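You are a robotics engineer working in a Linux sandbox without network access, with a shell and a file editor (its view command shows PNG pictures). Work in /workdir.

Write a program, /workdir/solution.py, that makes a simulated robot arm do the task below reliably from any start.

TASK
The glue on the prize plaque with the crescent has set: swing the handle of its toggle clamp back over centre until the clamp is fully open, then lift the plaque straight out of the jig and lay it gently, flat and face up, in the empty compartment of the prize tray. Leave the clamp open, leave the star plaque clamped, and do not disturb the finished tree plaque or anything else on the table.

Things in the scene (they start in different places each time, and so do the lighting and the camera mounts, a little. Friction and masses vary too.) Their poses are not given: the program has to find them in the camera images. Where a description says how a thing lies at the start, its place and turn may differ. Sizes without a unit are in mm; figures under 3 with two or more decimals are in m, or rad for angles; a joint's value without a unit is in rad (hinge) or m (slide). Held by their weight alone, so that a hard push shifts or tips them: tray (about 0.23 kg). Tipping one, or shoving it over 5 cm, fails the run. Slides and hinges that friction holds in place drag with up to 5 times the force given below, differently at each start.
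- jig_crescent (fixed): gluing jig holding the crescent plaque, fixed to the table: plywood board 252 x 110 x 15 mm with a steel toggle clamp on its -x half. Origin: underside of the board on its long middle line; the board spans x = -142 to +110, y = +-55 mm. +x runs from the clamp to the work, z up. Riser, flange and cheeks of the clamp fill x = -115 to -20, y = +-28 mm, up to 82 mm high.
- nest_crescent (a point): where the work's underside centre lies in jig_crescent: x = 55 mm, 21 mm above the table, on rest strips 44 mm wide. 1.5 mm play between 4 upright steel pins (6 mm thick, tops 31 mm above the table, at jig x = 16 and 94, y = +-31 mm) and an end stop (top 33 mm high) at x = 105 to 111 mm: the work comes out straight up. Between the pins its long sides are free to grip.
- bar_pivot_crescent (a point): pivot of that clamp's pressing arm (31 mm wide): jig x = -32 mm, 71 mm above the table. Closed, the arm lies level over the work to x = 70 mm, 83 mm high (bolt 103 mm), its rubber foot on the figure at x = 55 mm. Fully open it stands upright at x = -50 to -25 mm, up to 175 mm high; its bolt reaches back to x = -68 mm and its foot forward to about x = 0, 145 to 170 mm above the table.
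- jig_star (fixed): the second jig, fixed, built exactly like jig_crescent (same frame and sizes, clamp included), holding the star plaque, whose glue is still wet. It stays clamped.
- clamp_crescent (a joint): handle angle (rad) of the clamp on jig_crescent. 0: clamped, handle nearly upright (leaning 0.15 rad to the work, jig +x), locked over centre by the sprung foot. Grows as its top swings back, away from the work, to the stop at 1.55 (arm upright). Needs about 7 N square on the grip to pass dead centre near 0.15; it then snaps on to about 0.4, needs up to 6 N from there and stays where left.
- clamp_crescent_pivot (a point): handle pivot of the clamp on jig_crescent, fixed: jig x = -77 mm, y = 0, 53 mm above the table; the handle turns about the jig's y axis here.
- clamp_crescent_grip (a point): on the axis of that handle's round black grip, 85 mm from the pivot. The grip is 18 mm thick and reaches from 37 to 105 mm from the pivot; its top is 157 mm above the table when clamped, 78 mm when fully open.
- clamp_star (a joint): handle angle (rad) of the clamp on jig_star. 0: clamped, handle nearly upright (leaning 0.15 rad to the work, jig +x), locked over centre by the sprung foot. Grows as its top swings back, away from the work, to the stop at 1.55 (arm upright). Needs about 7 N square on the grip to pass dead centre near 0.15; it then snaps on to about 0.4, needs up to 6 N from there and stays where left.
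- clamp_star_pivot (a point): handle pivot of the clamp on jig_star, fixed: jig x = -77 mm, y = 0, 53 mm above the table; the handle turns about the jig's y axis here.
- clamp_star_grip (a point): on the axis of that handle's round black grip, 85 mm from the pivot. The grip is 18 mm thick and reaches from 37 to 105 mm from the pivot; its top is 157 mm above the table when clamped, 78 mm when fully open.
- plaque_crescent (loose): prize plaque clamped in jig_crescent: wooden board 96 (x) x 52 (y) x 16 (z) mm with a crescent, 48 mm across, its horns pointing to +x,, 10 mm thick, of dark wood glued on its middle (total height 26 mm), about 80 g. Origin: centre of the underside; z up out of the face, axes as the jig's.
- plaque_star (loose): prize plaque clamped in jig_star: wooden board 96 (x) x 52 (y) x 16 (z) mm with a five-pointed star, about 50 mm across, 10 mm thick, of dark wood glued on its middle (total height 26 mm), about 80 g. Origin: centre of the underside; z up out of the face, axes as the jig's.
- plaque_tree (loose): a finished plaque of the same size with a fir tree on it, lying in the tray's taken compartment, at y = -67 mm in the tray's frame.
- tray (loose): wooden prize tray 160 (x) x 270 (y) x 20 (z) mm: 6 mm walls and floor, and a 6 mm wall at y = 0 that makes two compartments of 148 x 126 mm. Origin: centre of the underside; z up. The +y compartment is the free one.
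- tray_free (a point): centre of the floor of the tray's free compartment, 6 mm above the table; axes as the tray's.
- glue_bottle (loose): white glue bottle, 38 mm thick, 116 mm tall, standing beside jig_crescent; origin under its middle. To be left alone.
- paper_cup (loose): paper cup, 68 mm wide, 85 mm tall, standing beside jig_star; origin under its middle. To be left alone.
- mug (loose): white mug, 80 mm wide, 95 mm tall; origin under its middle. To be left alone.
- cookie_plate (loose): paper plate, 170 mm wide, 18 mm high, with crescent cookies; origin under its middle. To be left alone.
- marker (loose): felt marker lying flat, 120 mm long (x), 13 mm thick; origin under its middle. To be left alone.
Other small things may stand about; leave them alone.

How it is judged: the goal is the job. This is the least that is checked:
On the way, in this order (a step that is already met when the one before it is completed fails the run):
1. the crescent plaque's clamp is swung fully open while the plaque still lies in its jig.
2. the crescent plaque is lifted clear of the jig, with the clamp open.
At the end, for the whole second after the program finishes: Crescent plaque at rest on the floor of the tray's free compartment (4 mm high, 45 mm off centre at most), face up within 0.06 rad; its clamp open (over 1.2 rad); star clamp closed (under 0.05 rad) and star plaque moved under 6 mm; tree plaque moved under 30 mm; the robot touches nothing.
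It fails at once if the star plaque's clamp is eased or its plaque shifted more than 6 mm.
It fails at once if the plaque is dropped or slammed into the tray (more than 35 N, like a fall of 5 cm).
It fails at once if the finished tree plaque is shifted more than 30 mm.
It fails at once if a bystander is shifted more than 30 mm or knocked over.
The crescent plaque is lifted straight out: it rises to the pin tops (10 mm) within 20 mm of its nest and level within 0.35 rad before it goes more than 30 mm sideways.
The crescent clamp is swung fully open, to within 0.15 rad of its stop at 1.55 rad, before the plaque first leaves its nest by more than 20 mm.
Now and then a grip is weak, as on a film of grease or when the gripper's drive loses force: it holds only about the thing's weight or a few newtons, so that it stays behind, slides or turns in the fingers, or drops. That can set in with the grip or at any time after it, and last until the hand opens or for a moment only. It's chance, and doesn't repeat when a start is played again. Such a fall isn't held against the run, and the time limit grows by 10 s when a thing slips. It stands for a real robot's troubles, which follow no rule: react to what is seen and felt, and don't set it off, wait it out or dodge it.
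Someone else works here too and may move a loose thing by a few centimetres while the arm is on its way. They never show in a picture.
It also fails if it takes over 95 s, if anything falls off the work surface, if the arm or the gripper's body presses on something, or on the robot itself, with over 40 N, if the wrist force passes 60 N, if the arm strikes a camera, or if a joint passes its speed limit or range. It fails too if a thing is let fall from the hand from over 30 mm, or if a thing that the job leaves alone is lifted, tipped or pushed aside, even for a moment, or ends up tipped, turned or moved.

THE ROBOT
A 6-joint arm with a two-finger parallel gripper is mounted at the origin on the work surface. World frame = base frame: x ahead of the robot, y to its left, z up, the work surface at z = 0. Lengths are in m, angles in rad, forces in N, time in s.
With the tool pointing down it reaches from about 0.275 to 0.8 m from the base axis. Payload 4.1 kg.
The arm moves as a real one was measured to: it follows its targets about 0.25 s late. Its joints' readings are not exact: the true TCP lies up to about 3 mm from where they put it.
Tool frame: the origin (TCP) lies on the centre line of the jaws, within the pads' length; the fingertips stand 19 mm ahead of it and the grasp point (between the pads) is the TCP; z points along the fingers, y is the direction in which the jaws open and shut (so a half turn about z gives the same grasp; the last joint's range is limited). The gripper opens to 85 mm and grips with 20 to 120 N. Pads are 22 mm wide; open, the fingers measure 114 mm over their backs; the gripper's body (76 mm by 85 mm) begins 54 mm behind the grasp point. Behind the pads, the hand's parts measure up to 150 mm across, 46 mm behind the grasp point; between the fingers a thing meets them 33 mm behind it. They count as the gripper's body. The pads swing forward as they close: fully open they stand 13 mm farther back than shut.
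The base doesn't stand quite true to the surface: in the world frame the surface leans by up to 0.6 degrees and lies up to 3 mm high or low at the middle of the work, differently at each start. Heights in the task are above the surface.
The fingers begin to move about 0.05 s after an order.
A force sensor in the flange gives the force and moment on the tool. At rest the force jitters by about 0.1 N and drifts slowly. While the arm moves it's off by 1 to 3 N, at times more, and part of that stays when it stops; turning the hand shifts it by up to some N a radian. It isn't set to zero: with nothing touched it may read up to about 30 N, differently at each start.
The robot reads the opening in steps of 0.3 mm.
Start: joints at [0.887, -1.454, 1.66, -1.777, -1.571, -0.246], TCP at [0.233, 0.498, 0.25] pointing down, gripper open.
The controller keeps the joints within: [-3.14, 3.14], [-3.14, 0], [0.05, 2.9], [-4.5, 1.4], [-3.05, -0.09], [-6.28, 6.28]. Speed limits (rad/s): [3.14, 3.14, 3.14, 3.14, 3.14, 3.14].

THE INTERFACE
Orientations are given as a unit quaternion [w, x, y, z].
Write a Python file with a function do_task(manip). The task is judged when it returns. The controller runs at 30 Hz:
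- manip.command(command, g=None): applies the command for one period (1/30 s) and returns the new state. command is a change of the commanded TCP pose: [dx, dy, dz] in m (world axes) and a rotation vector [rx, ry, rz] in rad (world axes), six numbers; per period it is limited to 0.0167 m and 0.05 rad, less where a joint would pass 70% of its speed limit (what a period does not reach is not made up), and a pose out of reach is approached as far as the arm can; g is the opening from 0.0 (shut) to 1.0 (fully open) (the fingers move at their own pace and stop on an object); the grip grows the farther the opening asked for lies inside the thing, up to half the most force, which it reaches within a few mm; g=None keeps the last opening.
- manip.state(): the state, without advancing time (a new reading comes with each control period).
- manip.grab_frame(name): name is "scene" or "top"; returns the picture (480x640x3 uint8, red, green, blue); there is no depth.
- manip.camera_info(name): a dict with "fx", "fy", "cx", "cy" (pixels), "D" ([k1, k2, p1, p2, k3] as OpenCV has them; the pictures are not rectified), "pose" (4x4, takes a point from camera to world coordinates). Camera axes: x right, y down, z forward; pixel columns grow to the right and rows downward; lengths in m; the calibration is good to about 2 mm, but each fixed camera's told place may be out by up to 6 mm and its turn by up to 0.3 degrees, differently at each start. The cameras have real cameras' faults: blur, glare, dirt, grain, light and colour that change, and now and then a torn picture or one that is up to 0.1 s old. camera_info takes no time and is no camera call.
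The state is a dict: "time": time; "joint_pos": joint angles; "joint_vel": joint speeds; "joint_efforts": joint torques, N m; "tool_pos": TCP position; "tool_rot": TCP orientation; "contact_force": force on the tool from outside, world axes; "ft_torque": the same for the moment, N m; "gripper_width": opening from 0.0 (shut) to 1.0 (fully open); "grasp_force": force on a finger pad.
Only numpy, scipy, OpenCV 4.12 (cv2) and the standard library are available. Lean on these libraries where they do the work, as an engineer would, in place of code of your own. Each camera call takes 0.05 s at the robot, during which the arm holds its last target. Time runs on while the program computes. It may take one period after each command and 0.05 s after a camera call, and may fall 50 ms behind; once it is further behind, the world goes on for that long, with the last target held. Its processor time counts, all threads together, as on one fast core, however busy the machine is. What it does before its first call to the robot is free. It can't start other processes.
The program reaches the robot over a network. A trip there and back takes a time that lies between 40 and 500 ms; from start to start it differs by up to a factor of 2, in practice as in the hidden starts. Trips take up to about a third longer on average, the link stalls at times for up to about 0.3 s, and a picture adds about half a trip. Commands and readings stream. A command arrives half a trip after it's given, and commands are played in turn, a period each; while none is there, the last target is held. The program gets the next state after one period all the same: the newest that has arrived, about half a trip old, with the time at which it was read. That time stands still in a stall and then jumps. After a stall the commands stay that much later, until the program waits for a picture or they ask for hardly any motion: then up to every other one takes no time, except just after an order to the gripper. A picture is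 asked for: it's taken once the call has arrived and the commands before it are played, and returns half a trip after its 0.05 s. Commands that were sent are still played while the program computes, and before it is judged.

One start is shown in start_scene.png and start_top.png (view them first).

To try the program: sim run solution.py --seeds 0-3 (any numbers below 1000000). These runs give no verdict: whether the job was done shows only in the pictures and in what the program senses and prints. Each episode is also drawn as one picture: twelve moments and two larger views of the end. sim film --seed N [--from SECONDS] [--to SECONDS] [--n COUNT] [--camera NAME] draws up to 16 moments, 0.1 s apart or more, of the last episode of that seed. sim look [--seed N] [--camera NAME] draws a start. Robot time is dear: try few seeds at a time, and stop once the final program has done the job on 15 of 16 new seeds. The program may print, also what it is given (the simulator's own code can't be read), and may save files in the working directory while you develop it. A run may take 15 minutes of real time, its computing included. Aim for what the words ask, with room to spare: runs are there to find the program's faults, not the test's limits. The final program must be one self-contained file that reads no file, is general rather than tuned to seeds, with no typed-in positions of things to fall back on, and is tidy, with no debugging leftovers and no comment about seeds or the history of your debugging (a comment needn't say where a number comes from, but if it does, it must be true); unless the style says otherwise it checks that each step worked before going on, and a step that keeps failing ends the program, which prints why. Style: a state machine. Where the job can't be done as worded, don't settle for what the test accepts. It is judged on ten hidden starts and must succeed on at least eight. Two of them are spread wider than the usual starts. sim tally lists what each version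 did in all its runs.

View /workdir/start_scene.png

View /workdir/start_top.png

```bash
cd /workdir; ls -la; sim --help; sim run --help; sim look --help; sim film --help; nproc; python3 -c "import cv2,scipy,sys;print(cv2.__version__,scipy.__version__,sys.version)"
```

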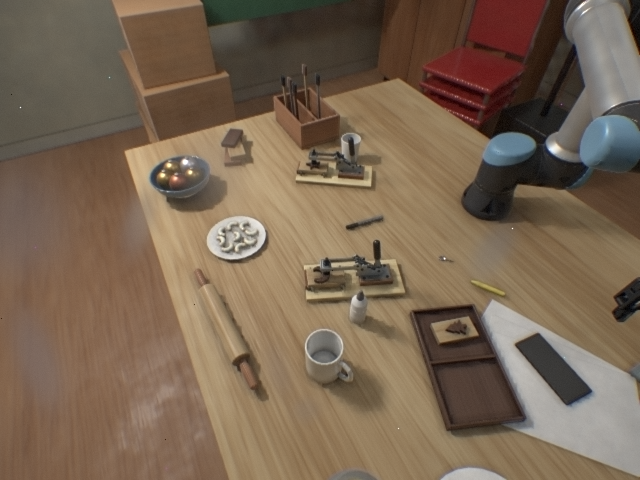

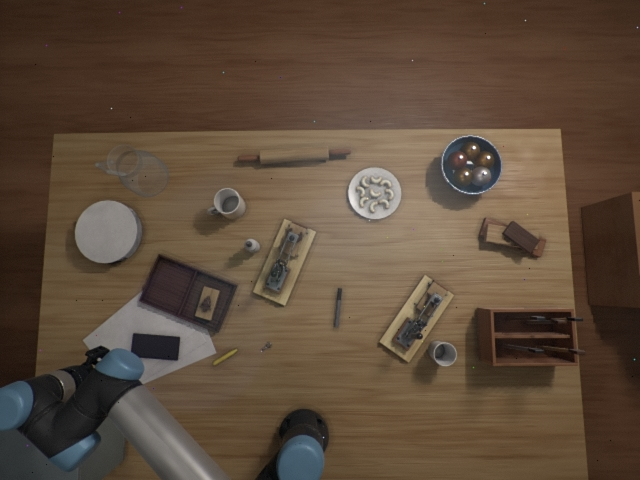

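```text
total 768
drwxr-xr-x  3 agent agent   4096 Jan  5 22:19 .
drwxr-xr-x 23 root  root    4096 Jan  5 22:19 ..
drwxr-xr-x  2 agent agent   4096 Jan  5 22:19 pics
-rw-r--r--  1 agent agent 398491 Jan  1  1970 start_scene.png
-rw-r--r--  1 agent agent 372503 Jan  1  1970 start_top.png
usage: sim [-h] {run,look,film,tally} ...

positional arguments:
  {run,look,film,tally}

options:
  -h, --help            show this help message and exit
usage: sim run [-h] [--seeds SEEDS] [--film] program

positional arguments:
  program

options:
  -h, --help     show this help message and exit
  --seeds SEEDS
  --film
usage: sim look [-h] [--seed SEED] [--camera CAMERA]

options:
  -h, --help       show this help message and exit
  --seed SEED
  --camera CAMERA
usage: sim film [-h] [--seed SEED] [--from START] [--to STOP] [--n N]
                [--camera CAMERA]

options:
  -h, --help       show this help message and exit
  --seed SEED
  --from START
  --to STOP
  --n N
  --camera CAMERA
4
4.12.0 1.16.1 3.13.15 (main, Aug  5 2026, 12:25:43) [GCC 15.3.0]
```

```bash
cd /workdir; mkdir -p data; cat > grab.py <<'E'
import numpy as np, pickle, os, time
def do_task(manip):
    d={'info':{n:manip.camera_info(n) for n in('scene','top')},'state':manip.state(),'scene':[],'top':[]}
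    for i in range(4):
        for n in('scene','top'):
            d[n].append(manip.grab_frame(n))
    print(manip.state()['time'], os.getcwd())
    k=int(time.time()*1000)
    print(k,d['info'],d['state'])
    pickle.dump(d,open(f'data/g{k}.pkl','wb'))
E
time sim run grab.py --seeds 0-1; time sim look --seed 2; sim look --seed 2 --camera top; ls -la pics data; sim tally
```

```text
seed 0: ran (4.21 s)
  peaks (forces smoothed over 0.04 s; joint_speed as a share of its limit): {'wrist_N': 0.02, 'joint_speed': 0.0}
  printed:
    2.8083 /workdir
    1799187608143 {'scene': {'fx': 381.24, 'fy': 380.86, 'cx': 312.84, 'cy': 238.35, 'D': array([0., 0., 0., 0., 0.]), 'pose': array([[-0.86890313,  0.36268198, -0.33685181,  0.89324607],
           [ 0.49486176,  0.651516  , -0.57501195,  0.53510678],
           [ 0.01091788, -0.66632476, -0.74558173,  0.82893731],
           [ 0.        ,  0.        ,  0.        ,  1.        ]])}, 'top': {'fx': 393.66, 'fy': 392.64, 'cx': 311.07, 'cy': 241.75, 'D': array([-0.05142,  0.05377, -0.00019,  0.00067, -0.01749]), 'pose': array([[-0.00733402, -0.99254913,  0.12162414,  0.4395894 ],
           [-0.99996663,  0.0077172 ,  0.00267971, -0.04736821],
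           [-0.00359834, -0.12160042, -0.99257261,  1.23955676],
           [ 0.        ,  0.        ,  0.        ,  1.        ]])}} {'time': 0.0, 'joint_pos': array([ 0.886896, -1.4535  ,  1.660008, -1.777296, -1.5708  , -0.246108]), 'joint_vel': array([ 1.48022119e-03, -8.92459686e-04, -3.32215026e-03, -9.86238725e-04,
           -2.73121463e-03,  1.88219881e-05]), 'joint_efforts': array([-6.54363403e-03, -2.78670568e+01, -2.26608139e+01, -2.54918664e+00,
           -1.77616218e-02,  1.60344282e-02]), 'tool_pos': array([0.23315235, 0.49811384, 0.25030186]), 'tool_rot': array([ 3.05436305e-06,  8.43783453e-01,  5.36683784e-01, -3.37310741e-06]), 'contact_force': array([  4.28713086,   7.78677323, -13.01394162]), 'ft_torque': array([ 0.18542498, -0.24194072, -0.08311113]), 'grasp_force': 0.0, 'gripper_width': 1.0004683840749415}
seed 1: ran (3.03 s)
  peaks (forces smoothed over 0.04 s; joint_speed as a share of its limit): {'wrist_N': 0.02, 'joint_speed': 0.0}
  printed:
    1.6833 /workdir
    1799187607604 {'scene': {'fx': 381.24, 'fy': 380.86, 'cx': 312.84, 'cy': 238.35, 'D': array([0., 0., 0., 0., 0.]), 'pose': array([[-0.85482685,  0.37579646, -0.35783807,  0.90237299],
           [ 0.51877655,  0.63473476, -0.57269772,  0.51872616],
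           [ 0.01191449, -0.67519538, -0.7375427 ,  0.78161998],
           [ 0.        ,  0.        ,  0.        ,  1.        ]])}, 'top': {'fx': 393.66, 'fy': 392.64, 'cx': 311.07, 'cy': 241.75, 'D': array([-0.05142,  0.05377, -0.00019,  0.00067, -0.01749]), 'pose': array([[-2.00524493e-02, -9.92240027e-01,  1.22709527e-01,
             4.32294463e-01],
           [-9.99795433e-01,  2.02253575e-02,  1.63492349e-04,
            -2.92061957e-02],
           [-2.64406769e-03, -1.22681146e-01, -9.92442616e-01,
             1.25904328e+00],
           [ 0.00000000e+00,  0.00000000e+00,  0.00000000e+00,
             1.00000000e+00]])}} {'time': 0.0, 'joint_pos': array([ 0.886896, -1.4535  ,  1.659996, -1.777308, -1.5708  , -0.246096]), 'joint_vel': array([-0.00044992,  0.00066217, -0.00281481,  0.00021477,  0.00322328,
            0.00247171]), 'joint_efforts': array([-2.28083091e-01, -2.75335673e+01, -2.26979488e+01, -2.55920647e+00,
            2.24979250e-02,  3.72989609e-02]), 'tool_pos': array([0.23315682, 0.49811932, 0.25030886]), 'tool_rot': array([-7.24971469e-07,  8.43786674e-01,  5.36678721e-01,  8.01622510e-06]), 'contact_force': array([ 1.03440141, -7.74640674, -3.36453701]), 'ft_torque': array([-0.07665738,  0.03521594, -0.09603705]), 'grasp_force': 0.0, 'gripper_width': 1.0004683840749415}
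2 run
picture: /workdir/pics/look_1.png
picture: /workdir/pics/look_2.png
data:
total 14416
drwxr-xr-x 2 agent agent    4096 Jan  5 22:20 .
drwxr-xr-x 4 agent agent    4096 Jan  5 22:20 ..
-rw-r--r-- 1 agent agent 7374586 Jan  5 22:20 g1799187607604.pkl
-rw-r--r-- 1 agent agent 7374586 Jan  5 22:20 g1799187608143.pkl

pics:
total 896
drwxr-xr-x 2 agent agent   4096 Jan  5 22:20 .
drwxr-xr-x 4 agent agent   4096 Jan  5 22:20 ..
-rw-r--r-- 1 agent agent 405724 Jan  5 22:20 look_1.png
-rw-r--r-- 1 agent agent 496677 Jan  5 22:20 look_2.png
version 1, grab.py: 2 runs, on seeds 0-1; peak wrist force 0 N, highest fall 0 mm, largest shift of a thing to be left alone 0 mm
The program as it stands hasn't run.

real	0m6.360s
user	0m0.024s
sys	0m0.000s

real	0m2.186s
user	0m0.021s
sys	0m0.008s
```

```bash
cd /workdir; mv data/g1799187608143.pkl data/s0.pkl; mv data/g1799187607604.pkl data/s1.pkl
cat > grab.py <<'E'
import numpy as np, pickle, os, time
def do_task(manip):
    d={'info':{n:manip.camera_info(n) for n in('scene','top')},'state':manip.state(),'scene':[],'top':[]}
    for i in range(3):
        for n in('scene','top'):
            d[n].append(manip.grab_frame(n))
    k=int(abs(d['info']['top']['pose'][0,3])*1e9)
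    print('KEY',k,manip.state()['time'])
    pickle.dump(d,open(f'data/g{k}.pkl','wb'))
E
cat > ren.py <<'E'
import sys,re,os
for l in sys.stdin:
    m=re.match(r'seed (\d+)',l)
    if m: s=m[1]
    if 'KEY' in l: os.rename(f'data/g{l.split()[1]}.pkl',f'data/s{s}.pkl'); print(s,l.split()[2])
E
sim run grab.py --seeds 2-11 | python3 ren.py
cat > mont.py <<'E'
import pickle,cv2,numpy as np,sys
a=int(sys.argv[1])
for n in('top','scene'):
    ims=[np.median(pickle.load(open(f'data/s{s}.pkl','rb'))[n],0).astype('u1')[...,::-1] for s in range(a,a+12)]
    cv2.imwrite(f'pics/m_{n}.png',np.vstack([np.hstack(ims[i:i+3]) for i in range(0,12,3)]))
E
python3 mont.py 0
```

View /workdir/pics/m_top.png

View /workdir/pics/m_scene.png

```text
2 1.65
3 1.6333
4 1.525
5 1.8
6 1.4667
7 1.6333
8 1.8417
9 1.5583
10 1.325
11 1.8667
```

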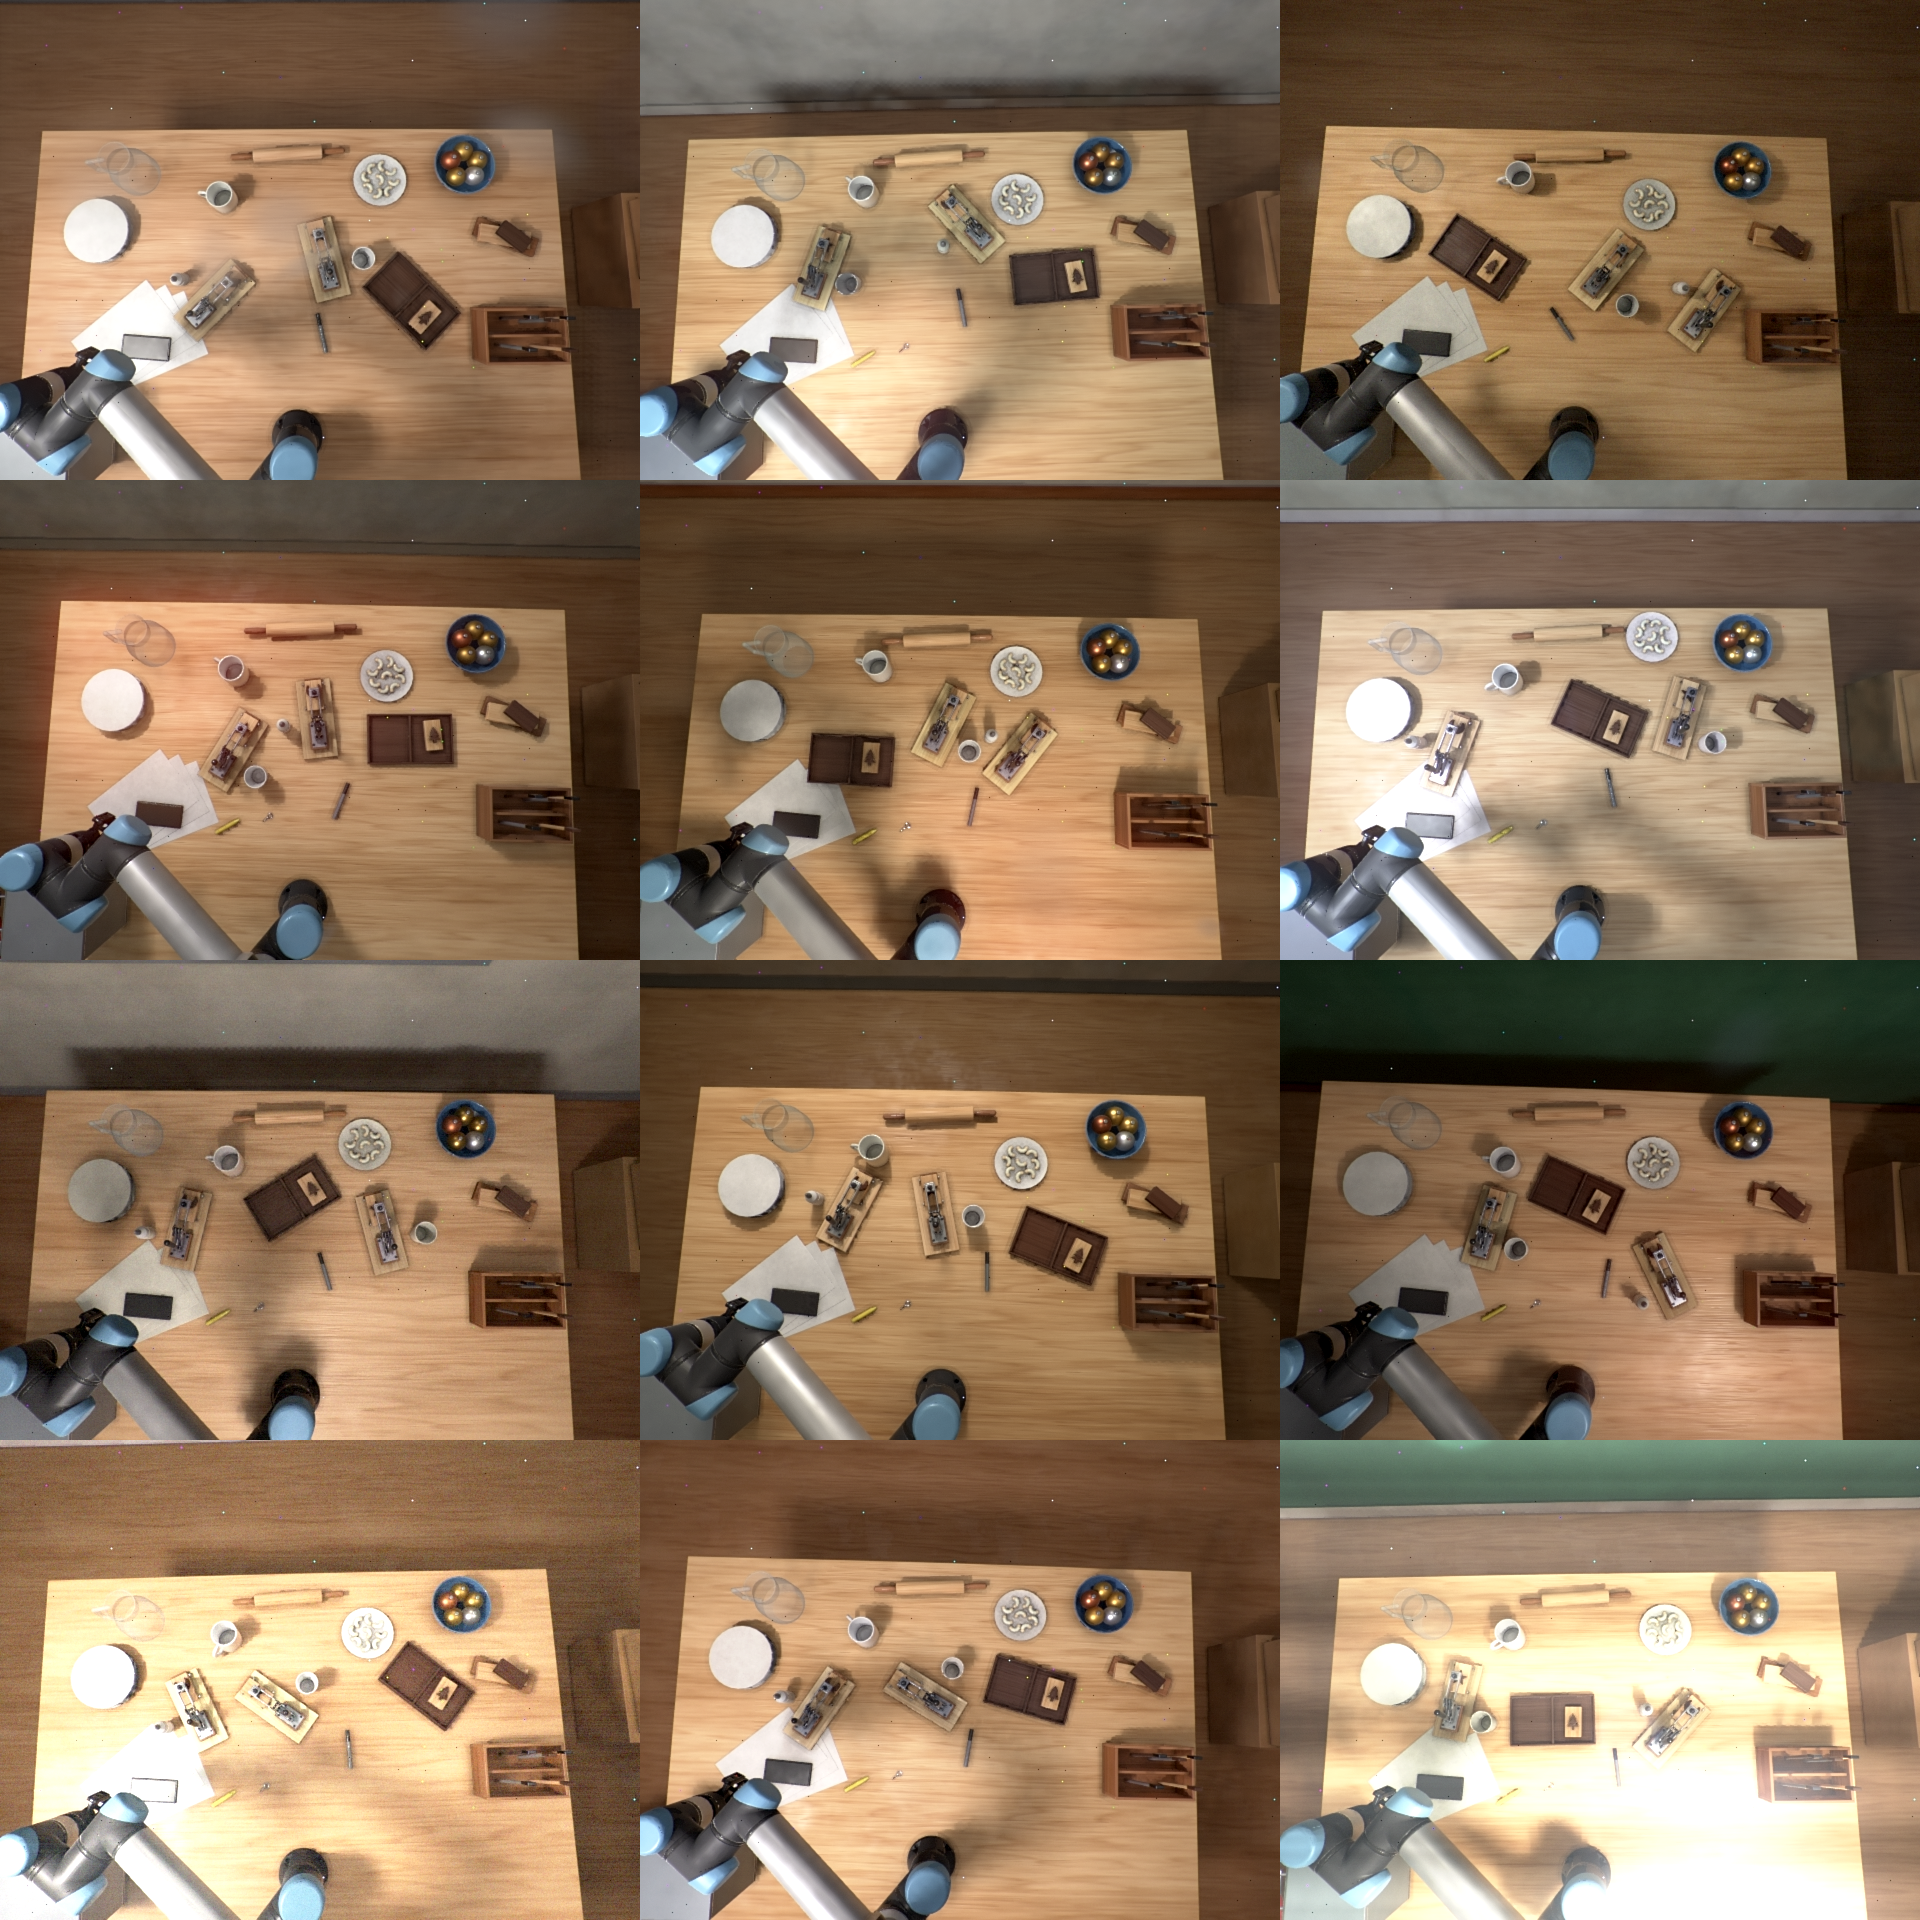

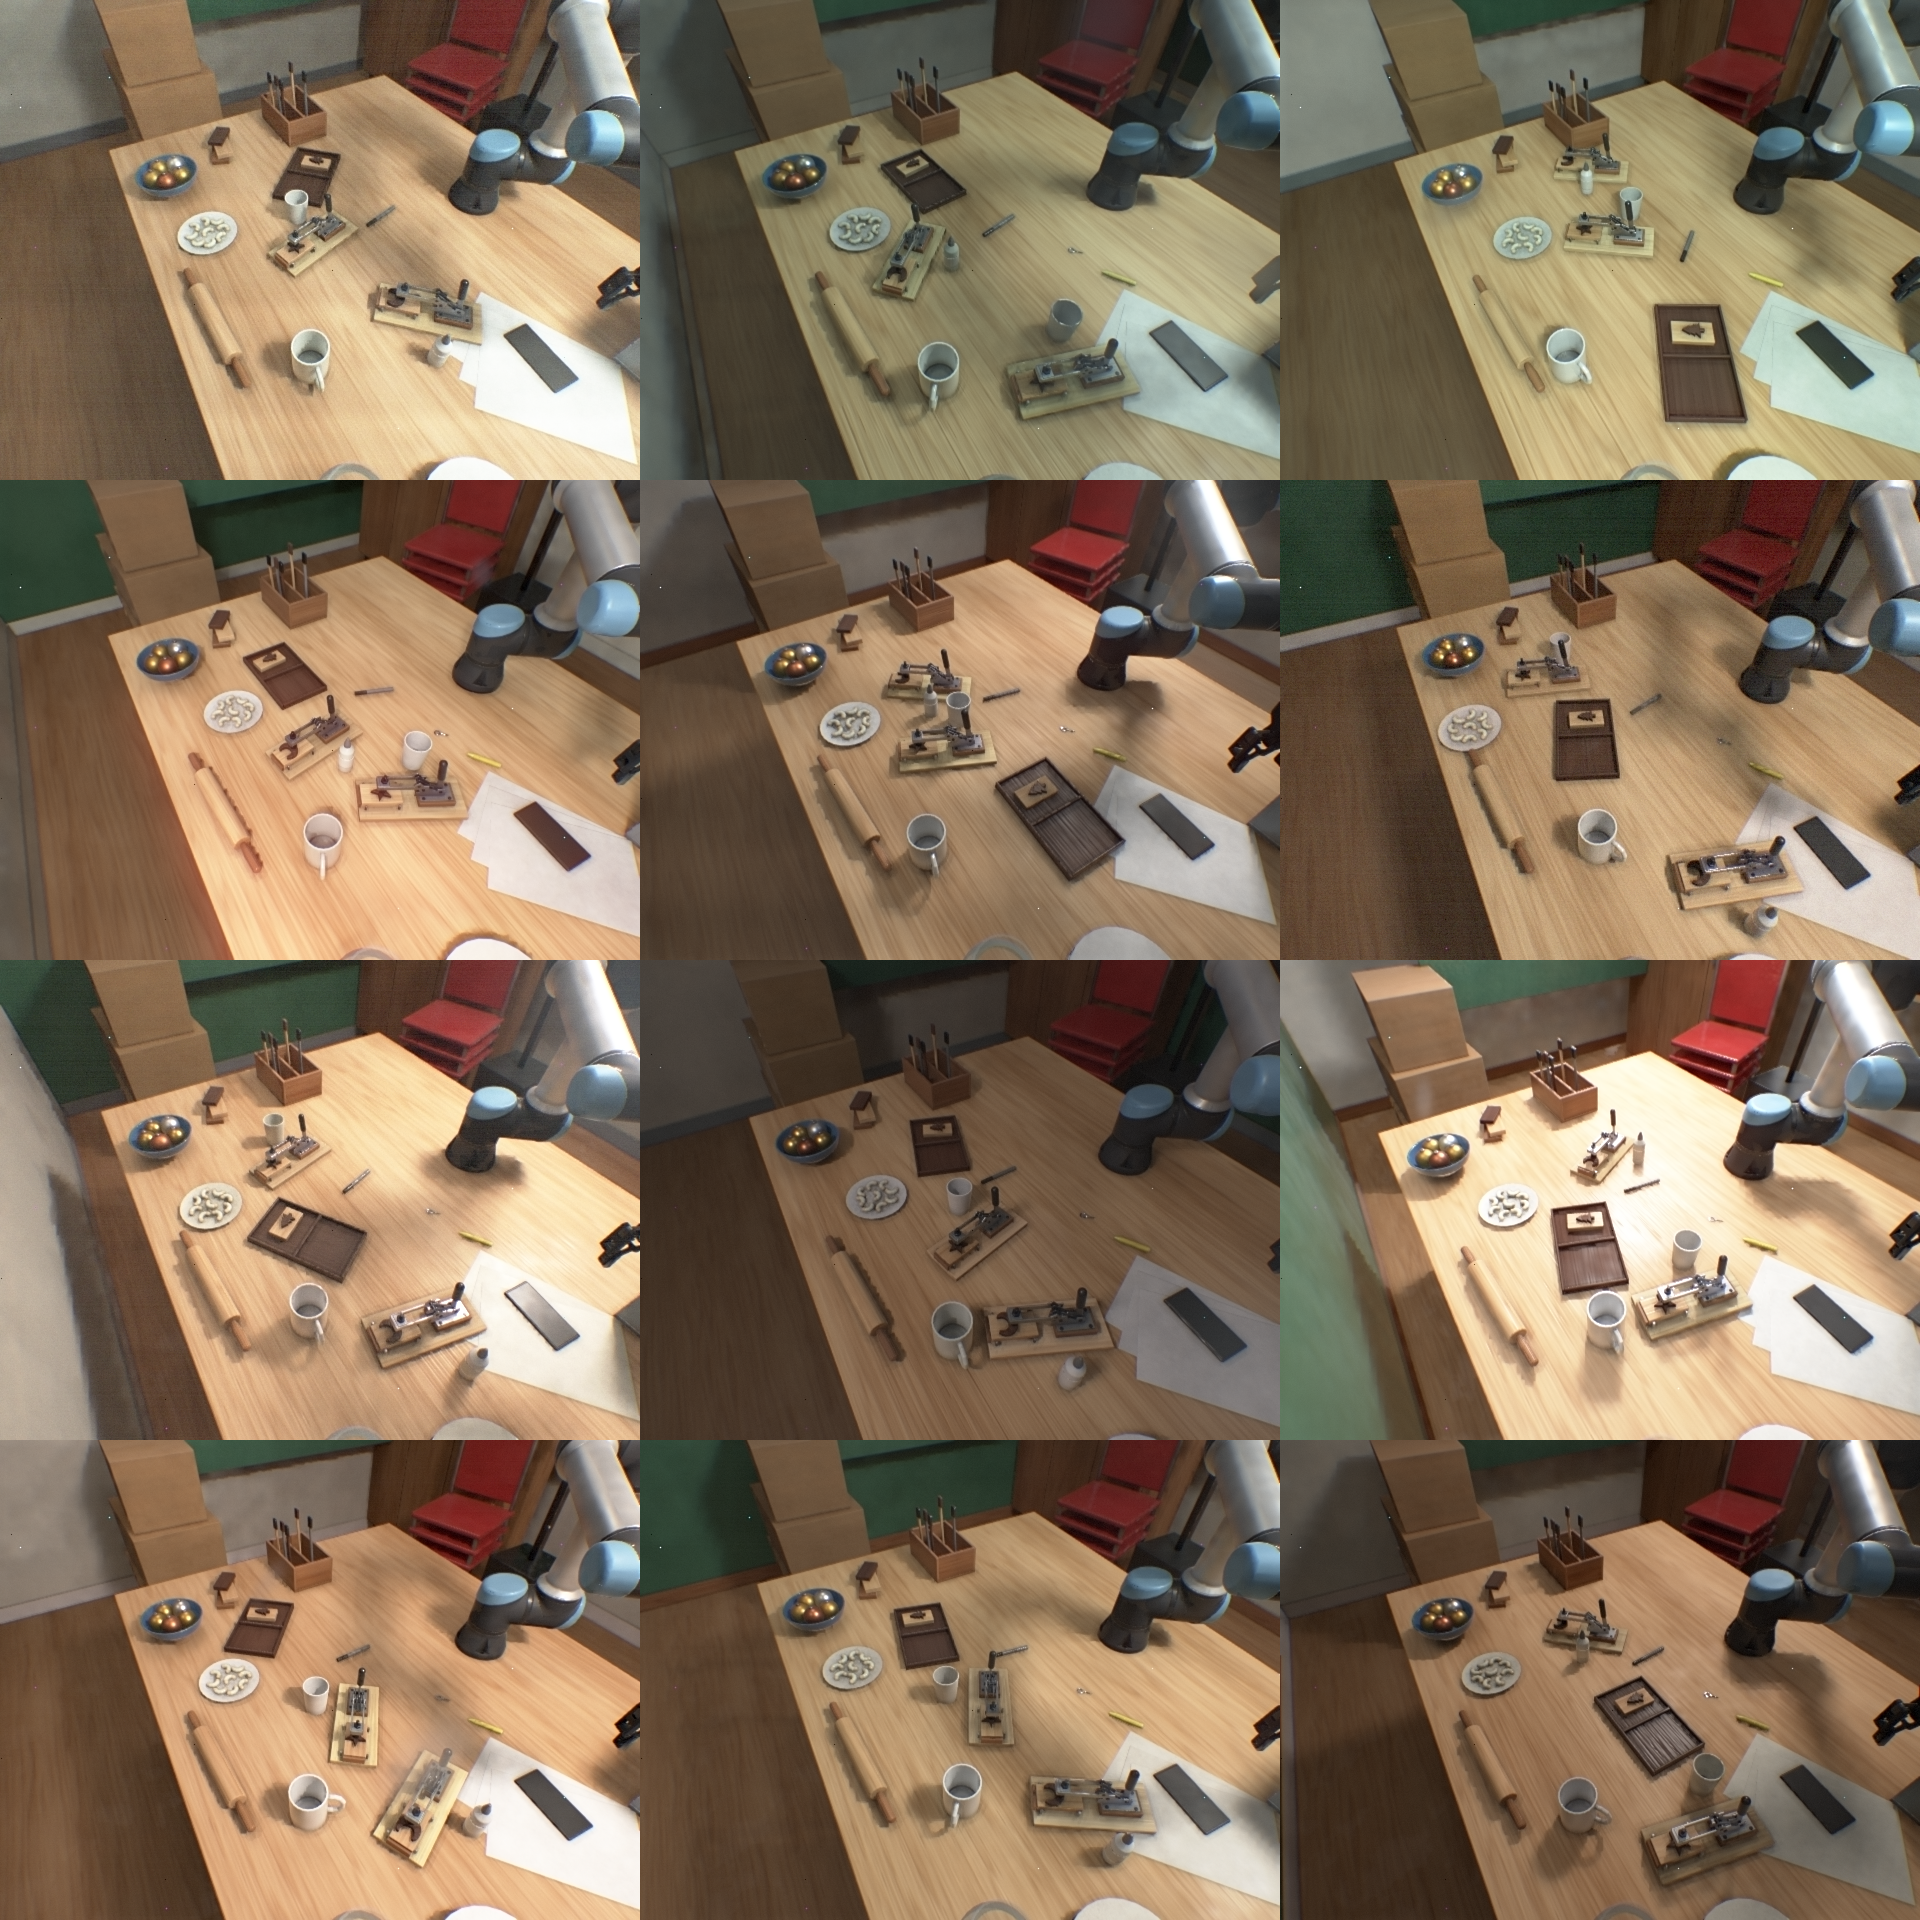

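```bash
cd /workdir; cat > z.py <<'E'
import pickle,cv2,numpy as np
def c(s,n,x,y,r=80,k=4):
    im=np.mean(pickle.load(open(f'data/s{s}.pkl','rb'))[n],0).astype('u1')[...,::-1]
    return cv2.resize(im[y-r*3//4:y+r*3//4,x-r:x+r],(640,480),interpolation=cv2.INTER_CUBIC)
ims=[c(5,'scene',455,400),c(10,'scene',455,370),c(9,'scene',420,365),c(3,'scene',410,300),c(11,'scene',425,390),c(2,'scene',320,185,60),c(10,'top',180,265,60),c(7,'top',305,255,60),c(4,'top',350,260,80),c(2,'scene',420,362),c(10,'top',390,250,60),c(11,'top',390,280,60)]
cv2.imwrite('pics/z.png',np.vstack([np.hstack(ims[i:i+3]) for i in range(0,12,3)]))
E
python3 z.py
```

View /workdir/pics/z.png

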